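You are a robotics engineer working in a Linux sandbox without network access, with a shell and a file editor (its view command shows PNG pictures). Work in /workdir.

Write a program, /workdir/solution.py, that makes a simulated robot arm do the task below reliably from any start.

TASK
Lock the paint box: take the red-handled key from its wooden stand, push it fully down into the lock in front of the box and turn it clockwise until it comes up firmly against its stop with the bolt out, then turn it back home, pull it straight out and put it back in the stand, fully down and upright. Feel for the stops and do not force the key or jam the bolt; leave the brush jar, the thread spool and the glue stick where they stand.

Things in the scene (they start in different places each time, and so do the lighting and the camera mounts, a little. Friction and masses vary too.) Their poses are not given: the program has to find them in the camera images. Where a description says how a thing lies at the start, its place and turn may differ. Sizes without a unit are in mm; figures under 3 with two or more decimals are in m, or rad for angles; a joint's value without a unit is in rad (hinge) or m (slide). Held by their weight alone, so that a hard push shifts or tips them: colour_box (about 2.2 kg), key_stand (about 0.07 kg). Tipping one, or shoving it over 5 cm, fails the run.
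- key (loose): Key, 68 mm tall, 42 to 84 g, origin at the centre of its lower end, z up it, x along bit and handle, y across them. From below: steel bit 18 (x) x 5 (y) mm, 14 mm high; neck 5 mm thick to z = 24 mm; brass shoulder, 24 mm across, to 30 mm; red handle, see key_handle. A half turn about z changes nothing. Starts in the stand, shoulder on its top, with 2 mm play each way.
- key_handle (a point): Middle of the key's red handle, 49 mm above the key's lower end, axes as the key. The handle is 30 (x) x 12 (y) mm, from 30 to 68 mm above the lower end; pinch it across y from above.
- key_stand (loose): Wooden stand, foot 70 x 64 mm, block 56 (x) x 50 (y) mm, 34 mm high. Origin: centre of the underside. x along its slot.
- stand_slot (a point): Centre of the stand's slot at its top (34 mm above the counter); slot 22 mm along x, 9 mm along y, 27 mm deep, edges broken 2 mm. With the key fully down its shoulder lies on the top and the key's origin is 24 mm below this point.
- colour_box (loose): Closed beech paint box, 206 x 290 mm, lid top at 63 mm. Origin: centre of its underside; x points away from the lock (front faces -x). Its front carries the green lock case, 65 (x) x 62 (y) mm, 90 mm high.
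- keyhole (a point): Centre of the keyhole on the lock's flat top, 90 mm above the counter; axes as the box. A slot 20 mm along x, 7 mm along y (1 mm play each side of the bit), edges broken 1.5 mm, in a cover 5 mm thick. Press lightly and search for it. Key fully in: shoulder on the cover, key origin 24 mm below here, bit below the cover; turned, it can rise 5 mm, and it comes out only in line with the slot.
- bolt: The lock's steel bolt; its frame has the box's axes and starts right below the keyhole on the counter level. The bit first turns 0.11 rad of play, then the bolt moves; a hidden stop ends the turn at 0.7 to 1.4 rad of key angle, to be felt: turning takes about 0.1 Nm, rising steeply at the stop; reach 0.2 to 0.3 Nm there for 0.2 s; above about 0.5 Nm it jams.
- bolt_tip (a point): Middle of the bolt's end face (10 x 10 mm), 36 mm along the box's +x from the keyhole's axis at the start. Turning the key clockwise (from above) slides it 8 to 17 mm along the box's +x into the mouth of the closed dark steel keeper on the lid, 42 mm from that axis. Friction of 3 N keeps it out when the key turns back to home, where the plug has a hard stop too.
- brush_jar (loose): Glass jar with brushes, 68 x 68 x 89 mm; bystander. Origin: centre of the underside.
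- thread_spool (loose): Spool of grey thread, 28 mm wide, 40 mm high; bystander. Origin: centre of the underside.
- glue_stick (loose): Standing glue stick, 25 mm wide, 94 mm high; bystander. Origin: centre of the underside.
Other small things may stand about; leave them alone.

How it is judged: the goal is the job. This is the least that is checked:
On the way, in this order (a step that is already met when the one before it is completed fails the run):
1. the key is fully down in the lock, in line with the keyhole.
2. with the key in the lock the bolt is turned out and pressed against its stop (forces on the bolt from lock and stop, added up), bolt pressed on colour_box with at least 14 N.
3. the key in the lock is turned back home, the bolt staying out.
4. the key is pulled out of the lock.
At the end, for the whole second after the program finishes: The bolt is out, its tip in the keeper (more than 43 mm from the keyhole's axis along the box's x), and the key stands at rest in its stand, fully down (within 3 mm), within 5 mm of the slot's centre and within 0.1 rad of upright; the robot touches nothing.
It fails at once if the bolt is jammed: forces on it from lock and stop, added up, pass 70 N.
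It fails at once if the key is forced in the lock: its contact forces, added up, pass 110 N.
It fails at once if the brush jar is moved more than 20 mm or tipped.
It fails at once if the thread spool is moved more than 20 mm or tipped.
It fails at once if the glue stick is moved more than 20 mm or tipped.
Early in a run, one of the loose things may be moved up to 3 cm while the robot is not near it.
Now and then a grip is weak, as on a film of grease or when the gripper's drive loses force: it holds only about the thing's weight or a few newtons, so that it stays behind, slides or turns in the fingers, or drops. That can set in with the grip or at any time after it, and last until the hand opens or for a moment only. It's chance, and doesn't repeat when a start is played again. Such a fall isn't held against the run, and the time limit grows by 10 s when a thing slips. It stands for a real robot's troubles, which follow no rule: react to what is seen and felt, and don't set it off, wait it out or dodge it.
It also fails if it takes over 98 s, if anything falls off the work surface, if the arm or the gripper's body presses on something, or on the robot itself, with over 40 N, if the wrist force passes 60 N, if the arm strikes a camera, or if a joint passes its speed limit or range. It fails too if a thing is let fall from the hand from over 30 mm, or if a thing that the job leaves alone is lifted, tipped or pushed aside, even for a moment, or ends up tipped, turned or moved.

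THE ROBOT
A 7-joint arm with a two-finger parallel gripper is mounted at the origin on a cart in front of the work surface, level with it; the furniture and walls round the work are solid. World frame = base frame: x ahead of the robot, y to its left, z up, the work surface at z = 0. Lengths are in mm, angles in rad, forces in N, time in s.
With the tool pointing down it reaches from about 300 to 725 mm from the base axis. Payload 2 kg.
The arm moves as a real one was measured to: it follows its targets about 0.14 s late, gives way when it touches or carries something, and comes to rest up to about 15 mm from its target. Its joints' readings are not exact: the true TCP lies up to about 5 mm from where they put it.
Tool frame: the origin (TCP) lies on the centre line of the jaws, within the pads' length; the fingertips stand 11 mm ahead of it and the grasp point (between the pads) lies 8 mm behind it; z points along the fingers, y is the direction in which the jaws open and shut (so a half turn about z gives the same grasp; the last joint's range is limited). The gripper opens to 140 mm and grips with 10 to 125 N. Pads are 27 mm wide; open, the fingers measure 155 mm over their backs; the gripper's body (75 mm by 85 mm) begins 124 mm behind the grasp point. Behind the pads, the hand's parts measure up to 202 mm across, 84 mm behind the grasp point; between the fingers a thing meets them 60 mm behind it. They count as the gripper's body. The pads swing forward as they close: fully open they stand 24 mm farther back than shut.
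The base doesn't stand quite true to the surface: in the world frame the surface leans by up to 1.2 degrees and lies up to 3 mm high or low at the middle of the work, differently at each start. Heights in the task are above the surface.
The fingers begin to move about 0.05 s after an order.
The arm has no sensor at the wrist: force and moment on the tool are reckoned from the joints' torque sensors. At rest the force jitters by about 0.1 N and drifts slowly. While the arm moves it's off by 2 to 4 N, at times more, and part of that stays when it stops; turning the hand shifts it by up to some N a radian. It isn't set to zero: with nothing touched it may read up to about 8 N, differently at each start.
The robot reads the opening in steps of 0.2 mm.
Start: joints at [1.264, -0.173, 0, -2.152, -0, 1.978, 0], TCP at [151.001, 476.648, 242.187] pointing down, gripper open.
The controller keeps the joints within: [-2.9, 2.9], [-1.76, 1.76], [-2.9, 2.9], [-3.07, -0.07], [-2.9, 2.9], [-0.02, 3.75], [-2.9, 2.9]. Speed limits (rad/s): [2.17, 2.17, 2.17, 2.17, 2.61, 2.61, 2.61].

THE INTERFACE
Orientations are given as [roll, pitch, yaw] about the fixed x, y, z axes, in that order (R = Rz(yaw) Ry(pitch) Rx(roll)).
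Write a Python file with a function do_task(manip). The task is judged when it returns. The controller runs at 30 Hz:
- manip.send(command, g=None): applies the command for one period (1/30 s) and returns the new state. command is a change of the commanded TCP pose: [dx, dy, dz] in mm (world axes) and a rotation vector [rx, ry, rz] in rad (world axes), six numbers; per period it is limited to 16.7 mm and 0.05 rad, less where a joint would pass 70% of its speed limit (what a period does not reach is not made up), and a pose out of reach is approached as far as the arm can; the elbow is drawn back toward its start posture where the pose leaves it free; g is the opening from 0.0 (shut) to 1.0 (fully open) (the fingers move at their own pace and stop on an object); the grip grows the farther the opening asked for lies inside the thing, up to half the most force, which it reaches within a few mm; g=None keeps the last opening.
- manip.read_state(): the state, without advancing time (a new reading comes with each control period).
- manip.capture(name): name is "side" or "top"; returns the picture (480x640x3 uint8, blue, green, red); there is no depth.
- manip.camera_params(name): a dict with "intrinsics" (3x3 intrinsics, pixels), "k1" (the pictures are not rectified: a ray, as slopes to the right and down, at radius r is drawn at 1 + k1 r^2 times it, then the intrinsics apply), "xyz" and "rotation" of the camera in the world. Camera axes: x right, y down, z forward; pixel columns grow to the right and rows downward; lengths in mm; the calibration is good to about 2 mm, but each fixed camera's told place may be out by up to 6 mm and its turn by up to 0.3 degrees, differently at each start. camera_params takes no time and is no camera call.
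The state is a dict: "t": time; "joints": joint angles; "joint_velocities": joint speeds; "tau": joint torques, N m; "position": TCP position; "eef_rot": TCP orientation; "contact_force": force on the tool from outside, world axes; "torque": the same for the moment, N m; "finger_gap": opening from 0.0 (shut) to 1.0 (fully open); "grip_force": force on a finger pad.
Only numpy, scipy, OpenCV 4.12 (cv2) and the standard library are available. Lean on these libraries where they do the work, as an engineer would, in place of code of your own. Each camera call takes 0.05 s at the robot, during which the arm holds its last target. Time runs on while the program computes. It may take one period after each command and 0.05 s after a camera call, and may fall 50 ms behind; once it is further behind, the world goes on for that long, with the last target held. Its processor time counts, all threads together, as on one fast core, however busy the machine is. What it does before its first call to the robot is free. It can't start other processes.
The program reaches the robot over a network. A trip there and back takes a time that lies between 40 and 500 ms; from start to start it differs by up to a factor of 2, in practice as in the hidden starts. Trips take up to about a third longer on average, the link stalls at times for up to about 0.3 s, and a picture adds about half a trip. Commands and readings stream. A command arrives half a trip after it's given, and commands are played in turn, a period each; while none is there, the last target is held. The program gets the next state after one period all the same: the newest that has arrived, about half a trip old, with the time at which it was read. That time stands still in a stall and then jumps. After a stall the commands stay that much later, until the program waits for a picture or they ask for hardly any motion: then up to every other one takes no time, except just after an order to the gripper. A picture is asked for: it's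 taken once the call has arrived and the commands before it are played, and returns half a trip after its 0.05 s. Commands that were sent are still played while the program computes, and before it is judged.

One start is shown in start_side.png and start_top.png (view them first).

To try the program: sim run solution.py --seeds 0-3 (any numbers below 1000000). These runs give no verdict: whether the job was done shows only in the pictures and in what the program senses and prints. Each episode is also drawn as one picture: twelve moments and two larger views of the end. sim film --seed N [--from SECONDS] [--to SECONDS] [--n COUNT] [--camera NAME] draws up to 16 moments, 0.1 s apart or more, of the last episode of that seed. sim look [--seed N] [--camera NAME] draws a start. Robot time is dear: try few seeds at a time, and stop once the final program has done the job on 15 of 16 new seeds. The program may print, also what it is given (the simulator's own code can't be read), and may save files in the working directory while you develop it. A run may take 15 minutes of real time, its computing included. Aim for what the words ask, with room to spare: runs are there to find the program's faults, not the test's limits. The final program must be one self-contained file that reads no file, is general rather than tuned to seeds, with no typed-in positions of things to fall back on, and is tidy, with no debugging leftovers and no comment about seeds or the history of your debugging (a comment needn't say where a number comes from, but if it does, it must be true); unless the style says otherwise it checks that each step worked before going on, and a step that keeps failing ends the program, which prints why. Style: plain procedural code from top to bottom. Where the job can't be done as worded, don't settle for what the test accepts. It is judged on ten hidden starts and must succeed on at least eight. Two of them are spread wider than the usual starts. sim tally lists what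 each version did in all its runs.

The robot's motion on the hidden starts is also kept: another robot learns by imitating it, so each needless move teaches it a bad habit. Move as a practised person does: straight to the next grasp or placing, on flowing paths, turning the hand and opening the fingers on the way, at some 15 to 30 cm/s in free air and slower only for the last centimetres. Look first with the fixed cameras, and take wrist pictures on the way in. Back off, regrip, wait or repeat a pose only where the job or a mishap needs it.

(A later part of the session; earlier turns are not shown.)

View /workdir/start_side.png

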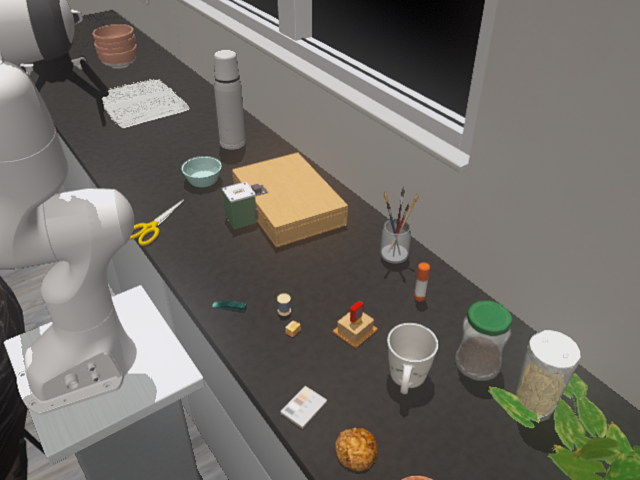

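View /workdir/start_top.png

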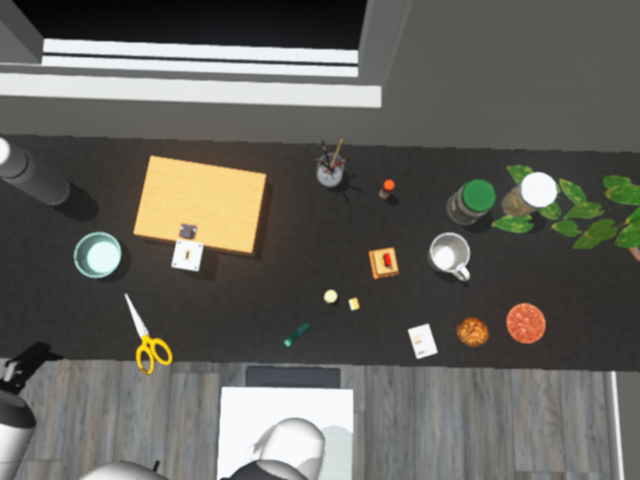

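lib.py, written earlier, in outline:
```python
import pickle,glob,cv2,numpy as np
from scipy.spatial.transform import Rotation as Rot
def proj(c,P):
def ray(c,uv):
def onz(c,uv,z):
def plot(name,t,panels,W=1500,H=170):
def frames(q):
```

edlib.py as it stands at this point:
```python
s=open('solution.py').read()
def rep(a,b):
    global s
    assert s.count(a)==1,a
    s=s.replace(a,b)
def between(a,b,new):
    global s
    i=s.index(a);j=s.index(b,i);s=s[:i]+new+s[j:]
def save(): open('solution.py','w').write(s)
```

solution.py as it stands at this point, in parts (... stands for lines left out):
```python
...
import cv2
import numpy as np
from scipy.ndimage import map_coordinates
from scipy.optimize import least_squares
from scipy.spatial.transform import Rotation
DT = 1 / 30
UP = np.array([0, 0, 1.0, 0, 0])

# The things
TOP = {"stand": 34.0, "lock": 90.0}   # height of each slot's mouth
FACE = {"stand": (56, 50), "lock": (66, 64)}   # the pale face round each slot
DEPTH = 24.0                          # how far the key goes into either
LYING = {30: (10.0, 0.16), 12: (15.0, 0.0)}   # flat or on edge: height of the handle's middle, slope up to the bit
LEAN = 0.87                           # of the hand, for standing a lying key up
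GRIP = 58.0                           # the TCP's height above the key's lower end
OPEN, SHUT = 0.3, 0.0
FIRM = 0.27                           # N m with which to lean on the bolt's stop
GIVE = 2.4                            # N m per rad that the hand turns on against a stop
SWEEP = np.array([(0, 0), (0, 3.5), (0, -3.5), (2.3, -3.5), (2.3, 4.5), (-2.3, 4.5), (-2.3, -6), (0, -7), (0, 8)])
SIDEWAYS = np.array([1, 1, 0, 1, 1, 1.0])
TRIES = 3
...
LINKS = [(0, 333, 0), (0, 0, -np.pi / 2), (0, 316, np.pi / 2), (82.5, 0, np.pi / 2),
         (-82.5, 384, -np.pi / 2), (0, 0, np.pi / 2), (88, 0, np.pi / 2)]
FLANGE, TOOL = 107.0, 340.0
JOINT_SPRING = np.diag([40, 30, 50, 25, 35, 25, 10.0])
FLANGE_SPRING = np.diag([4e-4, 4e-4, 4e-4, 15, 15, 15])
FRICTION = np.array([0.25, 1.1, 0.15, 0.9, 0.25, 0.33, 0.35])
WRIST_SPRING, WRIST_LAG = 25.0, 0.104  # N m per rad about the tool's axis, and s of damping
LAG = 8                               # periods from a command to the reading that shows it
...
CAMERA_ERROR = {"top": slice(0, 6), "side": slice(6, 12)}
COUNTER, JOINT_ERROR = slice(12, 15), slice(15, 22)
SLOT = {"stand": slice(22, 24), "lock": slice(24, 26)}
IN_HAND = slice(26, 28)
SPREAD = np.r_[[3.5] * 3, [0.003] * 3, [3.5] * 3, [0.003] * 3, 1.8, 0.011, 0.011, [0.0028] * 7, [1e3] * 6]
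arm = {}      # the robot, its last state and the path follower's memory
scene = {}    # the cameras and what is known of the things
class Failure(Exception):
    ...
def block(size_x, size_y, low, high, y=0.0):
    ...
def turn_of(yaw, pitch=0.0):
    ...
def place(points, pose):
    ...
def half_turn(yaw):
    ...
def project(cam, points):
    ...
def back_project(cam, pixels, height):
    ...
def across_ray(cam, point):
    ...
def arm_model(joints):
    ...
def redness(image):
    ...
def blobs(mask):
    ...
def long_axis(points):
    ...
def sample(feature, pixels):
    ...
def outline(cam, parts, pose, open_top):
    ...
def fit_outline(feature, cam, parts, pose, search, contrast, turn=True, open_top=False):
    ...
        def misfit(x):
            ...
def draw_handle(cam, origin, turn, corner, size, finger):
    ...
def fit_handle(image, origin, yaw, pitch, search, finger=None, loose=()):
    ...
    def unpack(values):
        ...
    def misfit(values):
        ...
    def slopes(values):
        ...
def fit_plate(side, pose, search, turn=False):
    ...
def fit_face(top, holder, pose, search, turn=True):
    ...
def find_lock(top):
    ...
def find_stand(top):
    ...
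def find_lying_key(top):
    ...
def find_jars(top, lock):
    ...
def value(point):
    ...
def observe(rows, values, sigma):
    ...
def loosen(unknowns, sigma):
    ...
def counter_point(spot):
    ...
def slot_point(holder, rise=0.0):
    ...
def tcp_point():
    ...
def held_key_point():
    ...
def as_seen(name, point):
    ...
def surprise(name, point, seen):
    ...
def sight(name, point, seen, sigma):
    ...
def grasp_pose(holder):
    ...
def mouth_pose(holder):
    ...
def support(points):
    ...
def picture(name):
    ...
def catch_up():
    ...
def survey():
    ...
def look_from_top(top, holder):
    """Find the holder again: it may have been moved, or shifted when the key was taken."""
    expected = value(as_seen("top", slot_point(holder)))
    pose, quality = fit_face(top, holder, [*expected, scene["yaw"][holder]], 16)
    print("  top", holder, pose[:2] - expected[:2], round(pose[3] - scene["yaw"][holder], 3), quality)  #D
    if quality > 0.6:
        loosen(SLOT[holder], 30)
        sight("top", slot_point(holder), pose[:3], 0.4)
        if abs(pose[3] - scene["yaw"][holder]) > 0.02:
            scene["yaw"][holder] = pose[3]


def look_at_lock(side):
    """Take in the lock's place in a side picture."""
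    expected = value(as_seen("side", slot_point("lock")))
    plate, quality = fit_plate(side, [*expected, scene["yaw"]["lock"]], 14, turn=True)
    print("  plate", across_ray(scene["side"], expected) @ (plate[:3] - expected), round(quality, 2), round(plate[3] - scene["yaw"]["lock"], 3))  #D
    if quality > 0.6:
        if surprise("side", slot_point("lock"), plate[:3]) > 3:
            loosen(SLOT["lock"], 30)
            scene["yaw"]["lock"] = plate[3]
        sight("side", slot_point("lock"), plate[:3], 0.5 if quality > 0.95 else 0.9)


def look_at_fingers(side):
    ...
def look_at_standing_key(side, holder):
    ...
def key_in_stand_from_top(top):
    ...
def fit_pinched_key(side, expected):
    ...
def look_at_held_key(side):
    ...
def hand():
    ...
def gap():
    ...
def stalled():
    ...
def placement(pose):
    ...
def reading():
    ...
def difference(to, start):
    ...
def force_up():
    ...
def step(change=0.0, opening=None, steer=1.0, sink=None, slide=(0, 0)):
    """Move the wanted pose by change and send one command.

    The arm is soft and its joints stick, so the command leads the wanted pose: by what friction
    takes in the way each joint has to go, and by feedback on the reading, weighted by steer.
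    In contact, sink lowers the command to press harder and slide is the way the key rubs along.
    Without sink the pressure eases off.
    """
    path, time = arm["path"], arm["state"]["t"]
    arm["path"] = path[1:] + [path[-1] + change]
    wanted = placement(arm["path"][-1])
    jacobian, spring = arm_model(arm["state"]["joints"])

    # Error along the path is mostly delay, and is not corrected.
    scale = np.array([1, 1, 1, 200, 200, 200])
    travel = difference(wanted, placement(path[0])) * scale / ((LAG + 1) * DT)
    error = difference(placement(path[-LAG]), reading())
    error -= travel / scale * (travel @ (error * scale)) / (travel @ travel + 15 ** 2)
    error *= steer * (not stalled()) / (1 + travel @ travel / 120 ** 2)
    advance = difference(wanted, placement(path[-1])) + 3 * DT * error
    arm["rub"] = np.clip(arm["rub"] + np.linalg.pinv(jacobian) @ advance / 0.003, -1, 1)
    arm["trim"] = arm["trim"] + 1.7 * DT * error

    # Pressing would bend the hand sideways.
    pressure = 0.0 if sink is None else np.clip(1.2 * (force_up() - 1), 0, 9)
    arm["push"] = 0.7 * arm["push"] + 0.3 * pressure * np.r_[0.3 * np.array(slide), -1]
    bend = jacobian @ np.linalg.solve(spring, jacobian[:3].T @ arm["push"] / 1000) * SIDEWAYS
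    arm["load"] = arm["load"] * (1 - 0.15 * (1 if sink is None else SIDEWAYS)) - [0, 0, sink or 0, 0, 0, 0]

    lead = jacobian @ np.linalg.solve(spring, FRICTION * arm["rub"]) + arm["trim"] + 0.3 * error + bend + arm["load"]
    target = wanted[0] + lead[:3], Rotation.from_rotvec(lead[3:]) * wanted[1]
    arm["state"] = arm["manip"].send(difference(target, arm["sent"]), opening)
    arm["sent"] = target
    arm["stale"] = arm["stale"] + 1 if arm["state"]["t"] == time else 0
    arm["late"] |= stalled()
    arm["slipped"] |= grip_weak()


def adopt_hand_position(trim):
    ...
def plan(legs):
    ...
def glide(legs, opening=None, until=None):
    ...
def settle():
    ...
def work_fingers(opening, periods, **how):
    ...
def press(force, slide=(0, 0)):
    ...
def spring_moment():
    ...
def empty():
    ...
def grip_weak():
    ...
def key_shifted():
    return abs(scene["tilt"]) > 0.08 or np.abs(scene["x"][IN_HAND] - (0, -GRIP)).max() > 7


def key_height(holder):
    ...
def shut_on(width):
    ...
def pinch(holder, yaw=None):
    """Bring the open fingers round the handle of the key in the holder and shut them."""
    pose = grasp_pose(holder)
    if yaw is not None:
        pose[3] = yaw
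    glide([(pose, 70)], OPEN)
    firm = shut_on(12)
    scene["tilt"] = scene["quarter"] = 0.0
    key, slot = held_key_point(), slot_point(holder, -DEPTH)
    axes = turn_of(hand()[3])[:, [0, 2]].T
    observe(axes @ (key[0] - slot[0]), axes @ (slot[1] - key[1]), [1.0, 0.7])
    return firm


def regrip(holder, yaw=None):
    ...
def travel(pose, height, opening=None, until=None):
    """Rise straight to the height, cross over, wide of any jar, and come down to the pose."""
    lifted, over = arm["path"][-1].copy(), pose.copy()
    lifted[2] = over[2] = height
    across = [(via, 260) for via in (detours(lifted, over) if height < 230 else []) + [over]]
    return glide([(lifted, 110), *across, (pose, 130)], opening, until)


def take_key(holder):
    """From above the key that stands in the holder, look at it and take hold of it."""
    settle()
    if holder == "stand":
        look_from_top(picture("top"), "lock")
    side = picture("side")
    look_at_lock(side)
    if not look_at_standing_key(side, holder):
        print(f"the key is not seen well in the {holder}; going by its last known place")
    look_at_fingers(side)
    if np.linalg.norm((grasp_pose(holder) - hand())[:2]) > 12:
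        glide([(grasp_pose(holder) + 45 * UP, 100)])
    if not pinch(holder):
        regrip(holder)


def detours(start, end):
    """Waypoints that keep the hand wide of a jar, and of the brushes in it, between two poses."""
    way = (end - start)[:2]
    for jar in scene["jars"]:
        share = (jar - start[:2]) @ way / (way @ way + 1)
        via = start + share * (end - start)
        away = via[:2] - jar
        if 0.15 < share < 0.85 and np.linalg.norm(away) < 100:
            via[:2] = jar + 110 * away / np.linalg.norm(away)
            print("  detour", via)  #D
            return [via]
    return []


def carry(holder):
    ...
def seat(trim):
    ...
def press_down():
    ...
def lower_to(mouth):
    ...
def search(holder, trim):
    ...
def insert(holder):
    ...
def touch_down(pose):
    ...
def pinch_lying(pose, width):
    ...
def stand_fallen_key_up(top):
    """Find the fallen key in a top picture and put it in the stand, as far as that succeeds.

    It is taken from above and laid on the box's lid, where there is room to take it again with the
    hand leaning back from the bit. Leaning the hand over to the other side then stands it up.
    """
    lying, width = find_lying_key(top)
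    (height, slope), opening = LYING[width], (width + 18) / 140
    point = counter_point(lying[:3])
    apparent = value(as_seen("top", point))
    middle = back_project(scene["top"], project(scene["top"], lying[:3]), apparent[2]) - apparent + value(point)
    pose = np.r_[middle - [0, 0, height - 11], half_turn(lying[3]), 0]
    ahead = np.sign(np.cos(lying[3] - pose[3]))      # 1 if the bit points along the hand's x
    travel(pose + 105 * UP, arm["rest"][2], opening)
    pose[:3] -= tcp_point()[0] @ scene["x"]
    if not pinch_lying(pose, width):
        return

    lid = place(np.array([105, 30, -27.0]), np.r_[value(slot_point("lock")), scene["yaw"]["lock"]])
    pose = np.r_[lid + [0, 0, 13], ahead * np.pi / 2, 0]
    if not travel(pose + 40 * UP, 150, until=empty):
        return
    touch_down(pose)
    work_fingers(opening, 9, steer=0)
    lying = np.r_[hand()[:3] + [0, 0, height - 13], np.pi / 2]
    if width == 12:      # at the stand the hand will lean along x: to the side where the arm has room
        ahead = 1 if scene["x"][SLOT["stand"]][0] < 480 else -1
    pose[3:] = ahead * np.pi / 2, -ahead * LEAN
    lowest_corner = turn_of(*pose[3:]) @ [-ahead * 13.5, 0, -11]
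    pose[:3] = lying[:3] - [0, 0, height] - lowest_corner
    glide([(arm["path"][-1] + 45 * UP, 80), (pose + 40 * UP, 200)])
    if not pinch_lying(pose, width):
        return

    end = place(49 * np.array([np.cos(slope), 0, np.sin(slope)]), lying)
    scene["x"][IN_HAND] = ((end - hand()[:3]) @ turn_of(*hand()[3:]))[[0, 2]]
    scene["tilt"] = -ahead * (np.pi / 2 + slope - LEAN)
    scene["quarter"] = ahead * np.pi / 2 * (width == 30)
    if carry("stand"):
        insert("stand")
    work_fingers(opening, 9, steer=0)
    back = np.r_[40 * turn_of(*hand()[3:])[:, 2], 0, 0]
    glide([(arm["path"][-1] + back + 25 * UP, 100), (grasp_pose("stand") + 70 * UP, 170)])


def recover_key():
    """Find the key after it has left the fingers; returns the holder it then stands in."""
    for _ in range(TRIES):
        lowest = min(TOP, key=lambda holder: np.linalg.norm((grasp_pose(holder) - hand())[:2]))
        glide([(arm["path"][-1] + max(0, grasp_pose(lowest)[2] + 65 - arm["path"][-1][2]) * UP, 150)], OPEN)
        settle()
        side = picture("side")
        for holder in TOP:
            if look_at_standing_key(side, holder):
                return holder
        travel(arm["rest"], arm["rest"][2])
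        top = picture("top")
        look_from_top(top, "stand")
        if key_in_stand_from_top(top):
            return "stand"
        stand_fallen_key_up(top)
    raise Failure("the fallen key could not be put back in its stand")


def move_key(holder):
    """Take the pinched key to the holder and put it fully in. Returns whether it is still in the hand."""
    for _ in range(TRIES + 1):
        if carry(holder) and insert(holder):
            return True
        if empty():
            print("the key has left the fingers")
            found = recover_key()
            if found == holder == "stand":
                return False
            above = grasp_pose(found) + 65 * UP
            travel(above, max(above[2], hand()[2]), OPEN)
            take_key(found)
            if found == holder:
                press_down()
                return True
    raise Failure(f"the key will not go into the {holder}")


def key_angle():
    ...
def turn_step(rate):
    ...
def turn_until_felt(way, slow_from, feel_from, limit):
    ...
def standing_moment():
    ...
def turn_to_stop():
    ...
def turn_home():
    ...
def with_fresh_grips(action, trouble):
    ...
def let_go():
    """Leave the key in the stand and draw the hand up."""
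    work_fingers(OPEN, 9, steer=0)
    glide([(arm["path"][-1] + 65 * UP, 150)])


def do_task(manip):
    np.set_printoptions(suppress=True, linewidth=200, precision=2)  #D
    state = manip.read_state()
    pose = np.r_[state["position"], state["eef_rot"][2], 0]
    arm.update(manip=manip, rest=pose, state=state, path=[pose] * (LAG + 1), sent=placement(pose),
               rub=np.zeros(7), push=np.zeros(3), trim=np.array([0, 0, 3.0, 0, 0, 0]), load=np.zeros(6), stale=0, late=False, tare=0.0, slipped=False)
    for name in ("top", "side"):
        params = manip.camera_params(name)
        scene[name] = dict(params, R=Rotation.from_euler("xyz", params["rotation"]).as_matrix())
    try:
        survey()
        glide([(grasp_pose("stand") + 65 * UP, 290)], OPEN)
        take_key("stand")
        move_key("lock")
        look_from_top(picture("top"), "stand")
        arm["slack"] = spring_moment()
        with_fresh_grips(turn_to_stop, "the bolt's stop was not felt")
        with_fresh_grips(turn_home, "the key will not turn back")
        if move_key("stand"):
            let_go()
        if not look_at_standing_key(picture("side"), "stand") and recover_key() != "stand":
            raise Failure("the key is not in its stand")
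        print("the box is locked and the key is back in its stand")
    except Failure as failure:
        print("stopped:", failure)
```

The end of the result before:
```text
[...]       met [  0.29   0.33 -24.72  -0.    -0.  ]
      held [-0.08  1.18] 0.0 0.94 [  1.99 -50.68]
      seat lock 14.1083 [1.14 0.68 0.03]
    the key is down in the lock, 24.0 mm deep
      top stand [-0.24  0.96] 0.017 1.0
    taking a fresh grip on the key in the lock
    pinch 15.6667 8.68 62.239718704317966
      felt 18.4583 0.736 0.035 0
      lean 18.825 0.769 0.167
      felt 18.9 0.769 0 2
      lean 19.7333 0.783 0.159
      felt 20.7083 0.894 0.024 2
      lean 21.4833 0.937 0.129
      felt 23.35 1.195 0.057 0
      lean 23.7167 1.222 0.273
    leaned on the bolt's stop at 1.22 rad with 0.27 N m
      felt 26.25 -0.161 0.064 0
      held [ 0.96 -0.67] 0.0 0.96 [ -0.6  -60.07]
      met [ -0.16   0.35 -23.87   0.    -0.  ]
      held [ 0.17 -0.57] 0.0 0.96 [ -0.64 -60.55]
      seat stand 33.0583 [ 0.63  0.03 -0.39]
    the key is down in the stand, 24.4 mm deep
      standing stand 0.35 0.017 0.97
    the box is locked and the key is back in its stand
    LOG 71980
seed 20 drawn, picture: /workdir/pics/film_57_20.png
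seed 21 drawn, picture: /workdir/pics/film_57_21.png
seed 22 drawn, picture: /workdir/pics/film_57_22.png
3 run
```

```bash
cd /workdir; python3 - <<'E'
from lib import *
log,pics,cams=pickle.load(open('data/r51232.pkl','rb'))
o=[]
for n,im,s in (pics[1],pics[3]):
    u,v=proj(cams[n],pics[3][2]['position']-[0,0,50]).astype(int);o.append(cv2.resize(im[v-50:v+50,u-50:u+50],None,fx=6,fy=6,interpolation=cv2.INTER_CUBIC))
cv2.imwrite('z.png',np.hstack(o))
E
```

View /workdir/z.png

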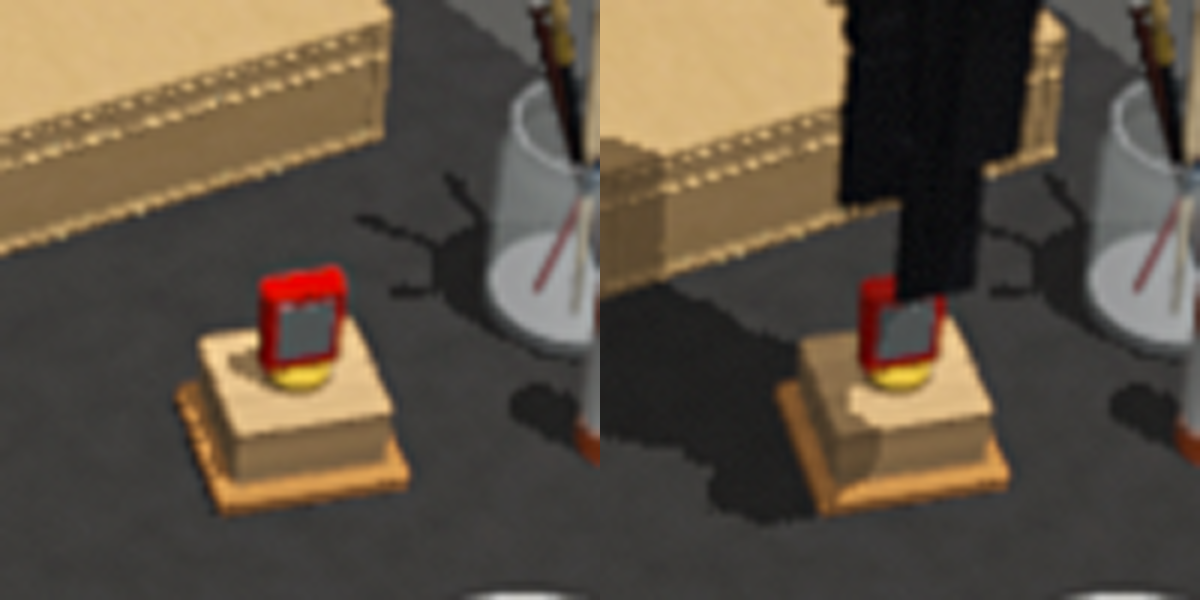

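```bash
cd /workdir; cat > ed.py <<'E'
from edlib import *
between("def take_key","def detours",'''def take_key(holder):
    """From above the key that stands in the holder, look at it and take hold of it."""
    for _ in range(TRIES):
        settle()
        if holder == "stand":
            look_from_top(picture("top"), "lock")
        side = picture("side")
        look_at_lock(side)
        look_at_fingers(side)
        if not look_at_standing_key(side, holder):
            print("the key is hidden from the side; making way for the top camera")
            travel(arm["rest"], arm["rest"][2])
            look_from_top(picture("top"), holder)
            travel(grasp_pose(holder) + HOVER, arm["rest"][2])
        if pinch(holder):
            return
        if not empty():
            return regrip(holder)
        print("missed the key")
        work_fingers(OPEN, 8, steer=0)
        glide([(arm["path"][-1] + HOVER, 130)])
    raise Failure(f"can't get hold of the key in the {holder}")


''')
rep('''    glide([(pose, 70)], OPEN)
    firm''','''    legs = [(pose + 25 * UP, 130)] if hand()[2] > pose[2] + 40 else []
    arm["tare"] = arm["state"]["contact_force"][2]
    if not glide(legs + [(pose, 50)], OPEN, until=lambda: force_up() > 10):
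        return False
    firm''')
rep('"""Bring the open fingers round the handle of the key in the holder and shut them."""','"""Bring the open fingers round the handle of the key in the holder and shut them; True if they hold it."""')
rep("GRIP = 58.0 ","HOVER = 80 * UP                       # from a grasp to where the fingers don't hide the key\nGRIP = 58.0 ")
rep('grasp_pose("stand") + 65 * UP, 290','grasp_pose("stand") + HOVER, 290')
rep("above = grasp_pose(found) + 65 * UP","above = grasp_pose(found) + HOVER")
rep('grasp_pose(lowest)[2] + 65 -','(grasp_pose(lowest) + HOVER)[2] -')
rep('(grasp_pose("stand") + 70 * UP, 170)','(grasp_pose("stand") + HOVER, 170)')
rep('glide([(arm["path"][-1] + 65 * UP, 150)])','glide([(arm["path"][-1] + HOVER, 170)])')
rep('''arm["trim"] = arm["trim"] + 1.7 * DT * error''','''arm["trim"] = np.clip(arm["trim"] + 1.7 * DT * error, -14 / scale, 14 / scale)''')
rep('''np.abs(scene["x"][IN_HAND] - (0, -GRIP)).max() > 7''','''(np.abs(scene["x"][IN_HAND] - (0, -GRIP)) > (7, 11)).any()''')
rep('''scene["yaw"][holder]) > 0.02''','''scene["yaw"][holder]) > 0.035''')
rep('''            scene["yaw"]["lock"] = plate[3]
''','''            if abs(plate[3] - scene["yaw"]["lock"]) > 0.05:
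                scene["yaw"]["lock"] = plate[3]
''')
save()
E
python3 ed.py
(cat solution.py wrap.txt; cat <<'E'
_sv=survey;_ls=look_at_standing_key;_n=[0]
def survey():
    _sv(); scene["x"][SLOT["stand"]]+=(-20,-22)
def look_at_standing_key(side,h):
    _n[0]+=1
    if int(abs(scene["side"]["xyz"][0]*1000))==71980 and _n[0]==1: return False
    return _ls(side,h)
E
) > dev.py; sim run dev.py --seeds 21-22; sed -n '/^# -* looking/,$p' solution.py
```

```text
seed 21: ran (30.05 s, 0.32 s of it while the program computed)
  peaks (forces smoothed over 0.04 s; joint_speed as a share of its limit): {'wrist_N': 7.28, 'joint_speed': 0.34}
  printed:
      top lock [ 16.15 -25.35] -0.01 0.9895833333333334
      plate [-0.34 -0.38] 0.86 -0.01
      fingers [ 0.78 -3.  ] 0.78
      standing stand 20.06 0.055 0.94
    pinch 6.9083 9.145 61.62489295005798
      plate [ 0.37 -1.04] 0.92 -0.005
      held [0.85 3.03] 0.0 0.97 [ -0.26 -54.84]
      met [ 0.55 -0.04  1.87  0.   -0.  ]
      held [0.02 0.63] 0.0 0.97 [ -0.2  -54.35]
      seat lock 12.225 [ 0.65  0.01 26.16]
    searching for the lock's slot
      search [-1.68 -1.96  0.07 -0.    0.  ]
      drop [-0.59 -1.13 -2.67 -0.    0.  ]
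      held [0.06 0.71] 0.0 0.97 [ -0.02 -54.28]
      seat lock 14.075 [-1.   -1.38  0.79]
    the key is down in the lock, 23.2 mm deep
      top stand [-0.02  2.21] -0.026 1.0
      felt 17.7833 0.956 0.038 0
      lean 18.1583 0.976 0.214
      lean 18.675 0.993 0.29
    leaned on the bolt's stop at 0.99 rad with 0.29 N m
      felt 20.7833 -0.153 0.053 0
      held [-1.46 -2.06] 0.0 0.96 [ -1.25 -56.23]
      met [  0.71   0.82 -25.41   0.    -0.  ]
      held [0.27 0.41] 0.0 0.96 [ -1.03 -55.94]
      seat stand 27.125 [ 0.96  0.77 -1.28]
    the key is down in the stand, 25.3 mm deep
      standing stand 0.9 -0.008 0.92
    the box is locked and the key is back in its stand
    LOG 51232
seed 22: ran (42.47 s, 0.23 s of it while the program computed)
  peaks (forces smoothed over 0.04 s; joint_speed as a share of its limit): {'wrist_N': 8.41, 'joint_speed': 0.34}
  printed:
      top lock [ 17.56 -10.51] -0.003 1.0
      plate [ 0.07 -0.25] 1.0 -0.003
      fingers [ 0.78 -3.05] 0.92
    the key is hidden from the side; making way for the top camera
      top stand [19.92 22.01] 0.001 1.0
    pinch 15.8583 8.835 62.13172674179077
      plate [ 0.63 -0.67] 0.9 -0.011
      held [1.35 1.67] 0.0 0.95 [  0.34 -56.86]
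      met [-0.77  1.62  0.53 -0.    0.  ]
      held [0.31 0.01] 0.0 0.94 [  0.58 -56.94]
      seat lock 21.175 [ 0.54  1.44 24.32]
    searching for the lock's slot
      search [-0.69 -1.98  0.3   0.    0.  ]
      drop [-0.08 -1.09 -3.26 -0.    0.  ]
      held [0.01 0.39] 0.0 0.94 [  0.64 -56.86]
      seat lock 23.1083 [-0.22 -0.95  0.28]
    the key is down in the lock, 23.7 mm deep
      top stand [-0.56  1.17] -0.002 1.0
      felt 28.275 1.192 0.039 0
      lean 29.0417 1.221 0.229
      lean 29.6083 1.235 0.322
    leaned on the bolt's stop at 1.24 rad with 0.32 N m
      felt 32.175 -0.155 0.062 0
      held [-0.16 -2.37] 0.0 0.96 [ -0.38 -58.77]
      met [  0.28  -0.   -24.81  -0.    -0.  ]
      held [0.24 0.4 ] 0.0 0.96 [ -0.09 -58.59]
      seat stand 39.35 [ 1.11  0.06 -0.75]
    the key is down in the stand, 24.7 mm deep
      standing stand 0.77 0.019 0.97
    the box is locked and the key is back in its stand
    LOG 71980
seed 21 drawn, picture: /workdir/pics/film_59_21.png
seed 22 drawn, picture: /workdir/pics/film_59_22.png
2 run
# ---------------------------------------------------------------- looking

def picture(name):
    """A picture. It waits for the commands sent so far, so the arm is up to date afterwards."""
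    image = arm["manip"].capture(name)
    arm["state"] = arm["manip"].read_state()
    arm["path"], arm["stale"], arm["late"] = [arm["path"][-1]] * (LAG + 1), 0, False
    return image


def catch_up():
    """After a stall the commands stay late until a picture is waited for."""
    if arm["late"]:
        picture("side")


def survey():
    """Find the stand and the lock in both cameras."""
    top, side = picture("top"), picture("side")
    found = {"stand": find_stand(top), "lock": find_lock(top)}
    scene.update(x=np.zeros(len(SPREAD)), P=np.diag(SPREAD ** 2), tilt=0.0, quarter=0.0, yaw={},
                 jars=find_jars(top, found["lock"]), red=redness(top) > 45,
                 middle=(found["stand"][:2] + found["lock"][:2]) / 2)
    for holder, pose in found.items():
        scene["x"][SLOT[holder]] = pose[:2]
        scene["yaw"][holder] = pose[3]
        sight("top", slot_point(holder), pose[:3], 0.6)
    plate, quality = fit_plate(side, found["lock"], 10)
    if quality > 0.5:
        sight("side", slot_point("lock"), plate[:3], 0.4)
    key, _, _, quality = fit_handle(side, found["stand"][:3] - [0, 0, DEPTH], found["stand"][3], 0, 10)
    if quality > 0.6:
        sight("side", slot_point("stand", -DEPTH), key, 0.8)


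def look_from_top(top, holder):
    """Find the holder again: it may have been moved, or shifted when the key was taken."""
    expected = value(as_seen("top", slot_point(holder)))
    pose, quality = fit_face(top, holder, [*expected, scene["yaw"][holder]], 16)
    print("  top", holder, pose[:2] - expected[:2], round(pose[3] - scene["yaw"][holder], 3), quality)  #D
    if quality > 0.6:
        loosen(SLOT[holder], 30)
        sight("top", slot_point(holder), pose[:3], 0.4)
        if abs(pose[3] - scene["yaw"][holder]) > 0.035:
            scene["yaw"][holder] = pose[3]


def look_at_lock(side):
    """Take in the lock's place in a side picture."""
    expected = value(as_seen("side", slot_point("lock")))
    plate, quality = fit_plate(side, [*expected, scene["yaw"]["lock"]], 14, turn=True)
    print("  plate", across_ray(scene["side"], expected) @ (plate[:3] - expected), round(quality, 2), round(plate[3] - scene["yaw"]["lock"], 3))  #D
    if quality > 0.6:
        if surprise("side", slot_point("lock"), plate[:3]) > 3:
            loosen(SLOT["lock"], 30)
            if abs(plate[3] - scene["yaw"]["lock"]) > 0.05:
                scene["yaw"]["lock"] = plate[3]
        sight("side", slot_point("lock"), plate[:3], 0.5 if quality > 0.95 else 0.9)


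def look_at_fingers(side):
    """The open fingers show where the side camera has the hand."""
    fingers = [block(27, 6.5, -10, 25, sign * (gap() / 2 + 3.25)) for sign in (1, -1)]
    darkness = -np.log(side.max(2) + 5.0)
    expected = np.r_[value(as_seen("side", tcp_point())), hand()[3]]
    pose, quality = fit_outline(darkness, scene["side"], fingers, expected, 7, 0.12, turn=False, open_top=True)
    print("  fingers", (across_ray(scene["side"], pose[:3]) @ (pose - expected)[:3]).round(2), round(quality, 2))  #D
    if quality > 0.45 and surprise("side", tcp_point(), pose[:3]) < 12:
        sight("side", tcp_point(), pose[:3], 0.8)


def look_at_standing_key(side, holder):
    """Whether the key stands in the holder; if that is the stand, it may have been moved."""
    point = slot_point(holder, -DEPTH)
    key, yaw, _, quality = fit_handle(side, value(as_seen("side", point)), scene["yaw"][holder], 0, 18, loose=["yaw"])
    off = surprise("side", point, key)
    print("  standing", holder, round(off, 2), round(yaw - scene["yaw"][holder], 3), round(quality, 2))  #D
    if quality > 0.8 and holder == "stand" and off > 1.5:
        loosen(SLOT[holder], 30)
        sight("side", point, key, 0.8)
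        scene["yaw"][holder] = yaw
    return quality > 0.8 and (holder == "stand" or off < 6)


def key_in_stand_from_top(top):
    """Whether a top picture shows a narrow red bar where the standing key's handle would end."""
    pose = np.r_[value(as_seen("top", slot_point("stand", 68 - DEPTH - 5))), scene["yaw"]["stand"]]
    spots = np.array([(x, y, 0) for y in (0, -14, 14) for x in (-7, 0, 7)])
    red = sample(redness(top), project(scene["top"], place(spots, pose)))
    return red[:3].min() > 50 > red[3:].max()


def fit_pinched_key(side, expected):
    """The key between the pads: its origin, its tilt in them and the quality of the fit."""
    yaw, hand_pitch = hand()[3:]
    turn, pitch = turn_of(yaw, hand_pitch), hand_pitch + scene["tilt"]
    tcp = value(as_seen("side", tcp_point()))
    near = np.sign((scene["side"]["xyz"] - tcp) @ turn[:, 1])
    finger = tcp + block(27, 6.5, -11, 60, near * 8.5) @ turn.T
    fits = [fit_handle(side, expected, yaw, pitch, 6, finger, ["pitch"])]
    if fits[0][3] < 0.88:
        for slid, turned in ((-12, 0), (12, 0), (0, -0.4), (0, 0.4)):
            swing = (turn_of(yaw, pitch) - turn_of(yaw, pitch + turned)) @ [0, 0, GRIP]
            fits.append(fit_handle(side, expected + swing + [0, 0, slid], yaw, pitch + turned, 5, finger, ["pitch"]))
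    key, _, fitted, quality = max(fits, key=lambda fit: fit[3])
    if abs(fitted - pitch) < 0.09:     # within the fit's scatter
        key, _, fitted, quality = fit_handle(side, key, yaw, pitch, 2, finger)
    return key, fitted - hand_pitch, quality


def look_at_held_key(side):
    """Take in where the key is in the fingers, in which it may have slid or turned; False if it isn't seen."""
    expected, tilt = value(as_seen("side", held_key_point())), scene["tilt"]
    if scene["quarter"]:
        key, _, _, quality = fit_handle(side, expected, hand()[3] - scene["quarter"], 0, 6)
    else:
        key, tilt, quality = fit_pinched_key(side, expected)
    p1 = tilt  #D
    if quality > 0.6:
        loosen(IN_HAND, (6 if arm["slipped"] else 0.8) + max(0, surprise("side", held_key_point(), key) - 4))
        sight("side", held_key_point(), key, 0.5)
        scene["tilt"], arm["slipped"] = tilt, False
    print("  held", (across_ray(scene["side"], key) @ (key - expected)).round(2), round(p1, 3), round(quality, 2), scene["x"][IN_HAND])  #D
    return quality > 0.6


# ---------------------------------------------------------------- moving

def hand():
    """The hand's pose as the arm reads it."""
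    _, pitch, yaw = arm["state"]["eef_rot"]
    wanted = arm["path"][-1][3]
    return np.r_[arm["state"]["position"], wanted + (yaw - wanted + np.pi) % (2 * np.pi) - np.pi, pitch]


def gap():
    return 140 * arm["state"]["finger_gap"]


def stalled():
    return arm["stale"] > 1


def placement(pose):
    return pose[:3], Rotation.from_euler("xyz", [np.pi, pose[4], pose[3]])


def reading():
    return arm["state"]["position"], Rotation.from_euler("xyz", arm["state"]["eef_rot"])


def difference(to, start):
    """The shift and the rotation vector from one placement to another."""
    return np.r_[to[0] - start[0], (to[1] * start[1].inv()).as_rotvec()]


def force_up():
    return arm["state"]["contact_force"][2] - arm["tare"]


def step(change=0.0, opening=None, steer=1.0, sink=None, slide=(0, 0)):
    """Move the wanted pose by change and send one command.

    The arm is soft and its joints stick, so the command leads the wanted pose: by what friction
    takes in the way each joint has to go, and by feedback on the reading, weighted by steer.
    In contact, sink lowers the command to press harder and slide is the way the key rubs along.
    Without sink the pressure eases off.
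    """
    path, time = arm["path"], arm["state"]["t"]
    arm["path"] = path[1:] + [path[-1] + change]
    wanted = placement(arm["path"][-1])
    jacobian, spring = arm_model(arm["state"]["joints"])

    # Error along the path is mostly delay, and is not corrected.
    scale = np.array([1, 1, 1, 200, 200, 200])
    travel = difference(wanted, placement(path[0])) * scale / ((LAG + 1) * DT)
    error = difference(placement(path[-LAG]), reading())
    error -= travel / scale * (travel @ (error * scale)) / (travel @ travel + 15 ** 2)
    error *= steer * (not stalled()) / (1 + travel @ travel / 120 ** 2)
    advance = difference(wanted, placement(path[-1])) + 3 * DT * error
    arm["rub"] = np.clip(arm["rub"] + np.linalg.pinv(jacobian) @ advance / 0.003, -1, 1)
    arm["trim"] = np.clip(arm["trim"] + 1.7 * DT * error, -14 / scale, 14 / scale)

    # Pressing would bend the hand sideways.
    pressure = 0.0 if sink is None else np.clip(1.2 * (force_up() - 1), 0, 9)
    arm["push"] = 0.7 * arm["push"] + 0.3 * pressure * np.r_[0.3 * np.array(slide), -1]
    bend = jacobian @ np.linalg.solve(spring, jacobian[:3].T @ arm["push"] / 1000) * SIDEWAYS
    arm["load"] = arm["load"] * (1 - 0.15 * (1 if sink is None else SIDEWAYS)) - [0, 0, sink or 0, 0, 0, 0]

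    lead = jacobian @ np.linalg.solve(spring, FRICTION * arm["rub"]) + arm["trim"] + 0.3 * error + bend + arm["load"]
    target = wanted[0] + lead[:3], Rotation.from_rotvec(lead[3:]) * wanted[1]
    arm["state"] = arm["manip"].send(difference(target, arm["sent"]), opening)
    arm["sent"] = target
    arm["stale"] = arm["stale"] + 1 if arm["state"]["t"] == time else 0
    arm["late"] |= stalled()
    arm["slipped"] |= grip_weak()


def adopt_hand_position(trim):
    """Make the place the hand is in the wanted one. What the command had beyond trim counts as load."""
    last = arm["path"][-1]
    pose = np.r_[hand()[:3], last[3:]]
    arm["load"] = arm["load"] + difference(placement(last), placement(pose)) + arm["trim"] - trim
    arm["path"], arm["trim"] = [pose] * (LAG + 1), trim


def plan(legs):
    """The changes per period that flow through legs of (pose, speed), each starting as the last slows."""
    changes, start, begin, end = np.zeros((1500, 5)), arm["path"][-1], 0, 0
    for pose, speed in legs:
        length = np.linalg.norm((pose - start) * [1, 1, 1, 200, 300])
        ramp = int(np.clip(2 * np.sqrt(length), 8, 20))
        profile = np.convolve(np.ones(int(length / speed / DT) + 1), np.hanning(ramp + 2)[1:-1])
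        changes[begin:begin + len(profile)] += np.outer(profile / profile.sum(), pose - start)
        start, end, begin = pose, max(end, begin + len(profile)), begin + len(profile) - ramp
    return changes[:end]


def glide(legs, opening=None, until=None):
    """Move through free air. Returns False if until() made the hand stop short."""
    for change in plan(legs):
        step(change, opening)
        if until and until():
            for share in np.linspace(0.9, 0.1, 8):
                step(change * share)
            return False
    return True


def settle():
    """Let the arm catch up with its commands."""
    for _ in range(20):
        before = hand()[:3]
        step()
        if not arm["stale"] and np.linalg.norm(hand()[:3] - before) < 0.25:
            return


def work_fingers(opening, periods, **how):
    """Open or shut the fingers at an easy pace."""
    for share in np.linspace(arm["state"]["finger_gap"], opening, periods + 1)[1:]:
        step(opening=share, **how)


def press(force, slide=(0, 0)):
    """One period of going down until the hand presses with force, sliding the given way if any."""
    if stalled():
        return step(steer=0, sink=0, slide=slide)
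    step(np.r_[8 * DT * np.array(slide), 0, 0, 0], steer=SIDEWAYS * np.any(slide), slide=slide,
         sink=DT * np.clip(6 * (force - force_up()), -25, 30))


def spring_moment():
    """The moment on the key, from how far the last joint's spring is wound; valid at a standstill.

    The sensor's error cancels in the joint's friction, which is its torque less the tool's moment.
    """
    state = arm["state"]
    jacobian, spring = arm_model(state["joints"])
    drive = (spring @ np.linalg.pinv(jacobian) @ difference(arm["sent"], reading()))[6]
    return drive - (state["tau"][6] - state["torque"][2])
< truncated lines 332-412 >
...):
            print("the key is hidden from the side; making way for the top camera")
            travel(arm["rest"], arm["rest"][2])
            look_from_top(picture("top"), holder)
            travel(grasp_pose(holder) + HOVER, arm["rest"][2])
        if pinch(holder):
            return
        if not empty():
            return regrip(holder)
        print("missed the key")
        work_fingers(OPEN, 8, steer=0)
        glide([(arm["path"][-1] + HOVER, 130)])
    raise Failure(f"can't get hold of the key in the {holder}")


def detours(start, end):
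    """Waypoints that keep the hand wide of a jar, and of the brushes in it, between two poses."""
    way = (end - start)[:2]
    for jar in scene["jars"]:
        share = (jar - start[:2]) @ way / (way @ way + 1)
        via = start + share * (end - start)
        away = via[:2] - jar
        if 0.15 < share < 0.85 and np.linalg.norm(away) < 100:
            via[:2] = jar + 110 * away / np.linalg.norm(away)
            print("  detour", via)  #D
            return [via]
    return []


def carry(holder):
    """Lift the key straight up and bring it above the holder; False if it left the fingers."""
    clear = TOP["lock"] + 32 - min(scene["x"][IN_HAND][1], -GRIP)
    if not travel(mouth_pose(holder) + 20 * UP, clear, until=empty):
        return False
    settle()
    side = picture("side")
    if holder == "lock":
        look_at_lock(side)
    look_at_held_key(side)
    above = mouth_pose(holder) + 20 * UP
    if np.linalg.norm((above - hand()) * [1, 1, 0.7, 100, 100]) > 9:
        glide([(above, 80)], until=empty)
        settle()
        look_at_held_key(picture("side"))
    return not empty()


def seat(trim):
    """Press the key down until it rests."""
    heights = []
    while len(heights) < 75 and (len(heights) < 6 or heights[-6] - heights[-1] > 0.3 or force_up() < 4.5):
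        press(7)
        if not stalled():
            heights.append(hand()[2])
    adopt_hand_position(trim)


def press_down():
    """Press the key, just taken hold of, down in its holder."""
    arm["tare"] = arm["state"]["contact_force"][2]
    seat(arm["trim"])


def lower_to(mouth):
    """Lower the hand through the pose until it meets something."""
    changes = plan([(mouth + 5 * UP, 35), (mouth - 45 * UP, 24)])
    forces = []
    for change in changes:
        height = hand()[2] - mouth[2]
        if height > 9 or not forces:
            forces.append(arm["state"]["contact_force"][2])
            arm["tare"] = np.median(forces[-8:])
        while stalled():
            step(steer=0, sink=0)
        step(change, steer=SIDEWAYS * (force_up() < 2 and height > -5), sink=0)
        if force_up() > 4 or gap() < 4:
            break
    print("  met", (hand() - mouth).round(2))  #D


def search(holder, trim):
    """Slide the key, pressed lightly on the holder's top, until it drops into the slot."""
    key, slot = held_key_point(), slot_point(holder)
    loosen(IN_HAND, 0.5)
    observe((key[0] - slot[0])[2:], (slot[1] - key[1])[2:] - 0.4, [0.6])
    mouth, level = mouth_pose(holder), hand()[2]
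    print("  search", (mouth - hand()).round(2))  #D
    axes = turn_of(mouth[3])[:2, :2]
    onward = np.copysign(1, (mouth - hand())[:2] @ axes)
    for target in mouth[:2] + SWEEP * onward @ axes.T:
        while np.linalg.norm(way := target - arm["path"][-1][:2]) > 0.3:
            press(4, way / np.linalg.norm(way))
            if hand()[2] < level - 2.5 or empty():
                print("  drop", (hand() - mouth).round(2))  #D
                adopt_hand_position(trim)
                return


def insert(holder):
    """Put the key that hangs above the holder fully into it; returns whether it is seen to be in."""
    trim = arm["trim"]
    lower_to(mouth_pose(holder))
    for searches_left in (2, 1, 0):
        seat(trim)
        if empty():
            return False
        if not look_at_held_key(picture("side")) and arm["slipped"]:
            return False
        height = key_height(holder)
        print("  seat", holder, arm["state"]["t"], (value(held_key_point()) - value(slot_point(holder, -DEPTH))).round(2))  #D
        if height < 5 - DEPTH:
            print(f"the key is down in the {holder}, {-height:.1f} mm deep")
            key, slot = held_key_point(), slot_point(holder, -DEPTH)
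            observe(key[0] - slot[0], slot[1] - key[1], [0.8, 0.8, 0.3] if holder == "lock" else [1.5, 1.5, 0.3])
            return True
        if height < -8 and abs(scene["tilt"]) > 0.6:     # a key being stood up drops the rest of the way
            return True
        if height < -8:
            print("the key is only part of the way in")
            regrip(holder)
        elif searches_left:
            print(f"searching for the {holder}'s slot")
            search(holder, trim)
    return False


def touch_down(pose):
    """Feel the way down to the pose, at which the hand or the key should meet a surface."""
    trim, arm["tare"] = arm["trim"], arm["state"]["contact_force"][2]
    if not glide([(pose + 18 * UP, 45)], until=lambda: force_up() > 6):
        glide([(arm["path"][-1] + 80 * UP, 100)])
        raise Failure("the fallen key lies where the hand can't get at it")
    lower_to(pose)
    adopt_hand_position(trim)


def pinch_lying(pose, width):
    """Pinch the lying key with the fingertips just clear of what it lies on."""
    touch_down(pose)
    glide([(arm["path"][-1] + 2.5 * UP, 30)])
    return shut_on(width)


def stand_fallen_key_up(top):
    """Find the fallen key in a top picture and put it in the stand, as far as that succeeds.

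    It is taken from above and laid on the box's lid, where there is room to take it again with the
    hand leaning back from the bit. Leaning the hand over to the other side then stands it up.
    """
    lying, width = find_lying_key(top)
    (height, slope), opening = LYING[width], (width + 18) / 140
    point = counter_point(lying[:3])
    apparent = value(as_seen("top", point))
    middle = back_project(scene["top"], project(scene["top"], lying[:3]), apparent[2]) - apparent + value(point)
    pose = np.r_[middle - [0, 0, height - 11], half_turn(lying[3]), 0]
    ahead = np.sign(np.cos(lying[3] - pose[3]))      # 1 if the bit points along the hand's x
    travel(pose + 105 * UP, arm["rest"][2], opening)
    pose[:3] -= tcp_point()[0] @ scene["x"]
    if not pinch_lying(pose, width):
        return

    lid = place(np.array([105, 30, -27.0]), np.r_[value(slot_point("lock")), scene["yaw"]["lock"]])
    pose = np.r_[lid + [0, 0, 13], ahead * np.pi / 2, 0]
    if not travel(pose + 40 * UP, 150, until=empty):
        return
    touch_down(pose)
    work_fingers(opening, 9, steer=0)
    lying = np.r_[hand()[:3] + [0, 0, height - 13], np.pi / 2]
    if width == 12:      # at the stand the hand will lean along x: to the side where the arm has room
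        ahead = 1 if scene["x"][SLOT["stand"]][0] < 480 else -1
    pose[3:] = ahead * np.pi / 2, -ahead * LEAN
    lowest_corner = turn_of(*pose[3:]) @ [-ahead * 13.5, 0, -11]
    pose[:3] = lying[:3] - [0, 0, height] - lowest_corner
    glide([(arm["path"][-1] + 45 * UP, 80), (pose + 40 * UP, 200)])
    if not pinch_lying(pose, width):
        return

    end = place(49 * np.array([np.cos(slope), 0, np.sin(slope)]), lying)
    scene["x"][IN_HAND] = ((end - hand()[:3]) @ turn_of(*hand()[3:]))[[0, 2]]
    scene["tilt"] = -ahead * (np.pi / 2 + slope - LEAN)
    scene["quarter"] = ahead * np.pi / 2 * (width == 30)
    if carry("stand"):
        insert("stand")
    work_fingers(opening, 9, steer=0)
    back = np.r_[40 * turn_of(*hand()[3:])[:, 2], 0, 0]
    glide([(arm["path"][-1] + back + 25 * UP, 100), (grasp_pose("stand") + HOVER, 170)])


def recover_key():
    """Find the key after it has left the fingers; returns the holder it then stands in."""
    for _ in range(TRIES):
        lowest = min(TOP, key=lambda holder: np.linalg.norm((grasp_pose(holder) - hand())[:2]))
        glide([(arm["path"][-1] + max(0, (grasp_pose(lowest) + HOVER)[2] - arm["path"][-1][2]) * UP, 150)], OPEN)
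        settle()
        side = picture("side")
        for holder in TOP:
            if look_at_standing_key(side, holder):
                return holder
        travel(arm["rest"], arm["rest"][2])
        top = picture("top")
        look_from_top(top, "stand")
        if key_in_stand_from_top(top):
            return "stand"
        stand_fallen_key_up(top)
    raise Failure("the fallen key could not be put back in its stand")


def move_key(holder):
    """Take the pinched key to the holder and put it fully in. Returns whether it is still in the hand."""
    for _ in range(TRIES + 1):
        if carry(holder) and insert(holder):
            return True
        if empty():
            print("the key has left the fingers")
            found = recover_key()
            if found == holder == "stand":
                return False
            above = grasp_pose(found) + HOVER
            travel(above, max(above[2], hand()[2]), OPEN)
            take_key(found)
            if found == holder:
                press_down()
                return True
    raise Failure(f"the key will not go into the {holder}")


def key_angle():
    """How far the hand has turned clockwise from the line of the keyhole."""
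    return scene["yaw"]["lock"] - hand()[3]


def turn_step(rate):
    """One period of turning the key clockwise about its own axis, keeping it pressed down."""
    yaw = arm["path"][-1][3]
    swing = (turn_of(yaw) - turn_of(yaw - rate * DT))[:, 0] * scene["x"][IN_HAND][0]
    step(np.r_[swing, -rate * DT, 0], steer=0, sink=0)


def turn_until_felt(way, slow_from, feel_from, limit):
    """Turn clockwise (way 1) or back (way -1), briskly up to the angle slow_from and then slowly.

    The moment's reading drifts too much as the hand turns to show a stop. But at a steady rate
    the hand falls behind its command only as far as the moment on it grows, so that is watched.
    Returns True when it grows, or when a stall has left too many commands under way to go on
    toward the bolt's stop; False at the limit or if the grip gives.
    """
    start, rate, behind = key_angle(), None, []
    while not grip_weak():
        ordered = scene["yaw"]["lock"] - arm["path"][-1][3]
        if way * (ordered - limit) > 0:
            break
        slow = way * (ordered - slow_from) > 0
        if rate != (rate := 0.165 if slow else 0.6 if way > 0 else 0.9):
            behind = []
        turn_step(way * rate)
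        state = arm["state"]
        if way * (key_angle() - start) > 0.08 * rate and not arm["stale"]:
            behind.append(rate * state["t"] - way * (key_angle() + WRIST_LAG * state["joint_velocities"][6]))
        feeling = behind and way * (key_angle() - feel_from) > 0
        growth = WRIST_SPRING * (behind[-1] - min(behind[-10:])) if feeling else 0
        if slow and (growth > 0.035 or arm["late"] and way > 0):
            # Take back what the hand has yet to follow, so that it stops at once.
            arm["path"] = [pose + [0, 0, 0, way * rate * WRIST_LAG, 0] for pose in arm["path"]]
            print("  felt", state["t"], round(key_angle(), 3), round(growth, 3), arm["stale"])  #D
            return True
    return False


def standing_moment():
    """Hold the key still and return the moment on it."""
    angles = []
    turn_step(0)
    catch_up()
    while len(angles) < 10 or abs(angles[-1] - angles[-4]) > 0.0012 and len(angles) < 40:
        turn_step(0)
        if not arm["stale"]:
            angles.append(key_angle())
    catch_up()
    return spring_moment() - arm["slack"]


def turn_to_stop():
    """Turn clockwise to the bolt's stop and lean on it; False if the grip gives or no stop comes."""
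    while turn_until_felt(1, 0.58, 0.5, 1.65):
        certain = FIRM + 0.08 if arm["late"] or key_angle() < 0.66 else FIRM
        moment = standing_moment()
        print("  lean", arm["state"]["t"], round(key_angle(), 3), round(moment, 3))  #D
        firm = moment > certain
        # Short of that, a little more turn tells a stop from a stiff spot.
        while moment > 0.17 and not firm and not grip_weak():
            before, more = moment, max(FIRM - moment, 0.045)
            for _ in range(5):
                turn_step(more / GIVE / (5 * DT))
            moment = standing_moment()
            print("  lean", arm["state"]["t"], round(key_angle(), 3), round(moment, 3))  #D
            if moment - before < 0.45 * more and moment < FIRM + 0.08:
                break
            firm = moment > FIRM - 0.04
        if firm:
            print(f"leaned on the bolt's stop at {key_angle():.2f} rad with {moment:.2f} N m")
            return key_angle() > 0.62 and not grip_weak()
    return False


def turn_home():
    """Turn back until the plug's stop is felt, then line the bit up with the slot; False if the grip gives."""
    turn_until_felt(-1, -0.03, -0.09, -0.25)
    if grip_weak():
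        return False
    for change in plan([(np.r_[arm["path"][-1][:3], scene["yaw"]["lock"], 0], 120)]):
        turn_step(-change[3] / DT)
    for _ in range(4):
        turn_step(0)
    return True


def with_fresh_grips(action, trouble):
    """Do a turn in the lock, taking the key afresh and pressing it down whenever the grip has given."""
    for _ in range(TRIES):
        if not (grip_weak() or key_shifted()) and action():
            return
        regrip("lock", scene["yaw"]["lock"] - max(0, min(key_angle(), 1.4) - 0.3))
        press_down()
    raise Failure(trouble)


def let_go():
    """Leave the key in the stand and draw the hand up."""
    work_fingers(OPEN, 9, steer=0)
    glide([(arm["path"][-1] + HOVER, 170)])


def do_task(manip):
    np.set_printoptions(suppress=True, linewidth=200, precision=2)  #D
    state = manip.read_state()
    pose = np.r_[state["position"], state["eef_rot"][2], 0]
    arm.update(manip=manip, rest=pose, state=state, path=[pose] * (LAG + 1), sent=placement(pose),
               rub=np.zeros(7), push=np.zeros(3), trim=np.array([0, 0, 3.0, 0, 0, 0]), load=np.zeros(6), stale=0, late=False, tare=0.0, slipped=False)
    for name in ("top", "side"):
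        params = manip.camera_params(name)
        scene[name] = dict(params, R=Rotation.from_euler("xyz", params["rotation"]).as_matrix())
    try:
        survey()
        glide([(grasp_pose("stand") + HOVER, 290)], OPEN)
        take_key("stand")
        move_key("lock")
        look_from_top(picture("top"), "stand")
        arm["slack"] = spring_moment()
        with_fresh_grips(turn_to_stop, "the bolt's stop was not felt")
        with_fresh_grips(turn_home, "the key will not turn back")
        if move_key("stand"):
            let_go()
        if not look_at_standing_key(picture("side"), "stand") and recover_key() != "stand":
            raise Failure("the key is not in its stand")
        print("the box is locked and the key is back in its stand")
    except Failure as failure:
        print("stopped:", failure)
```

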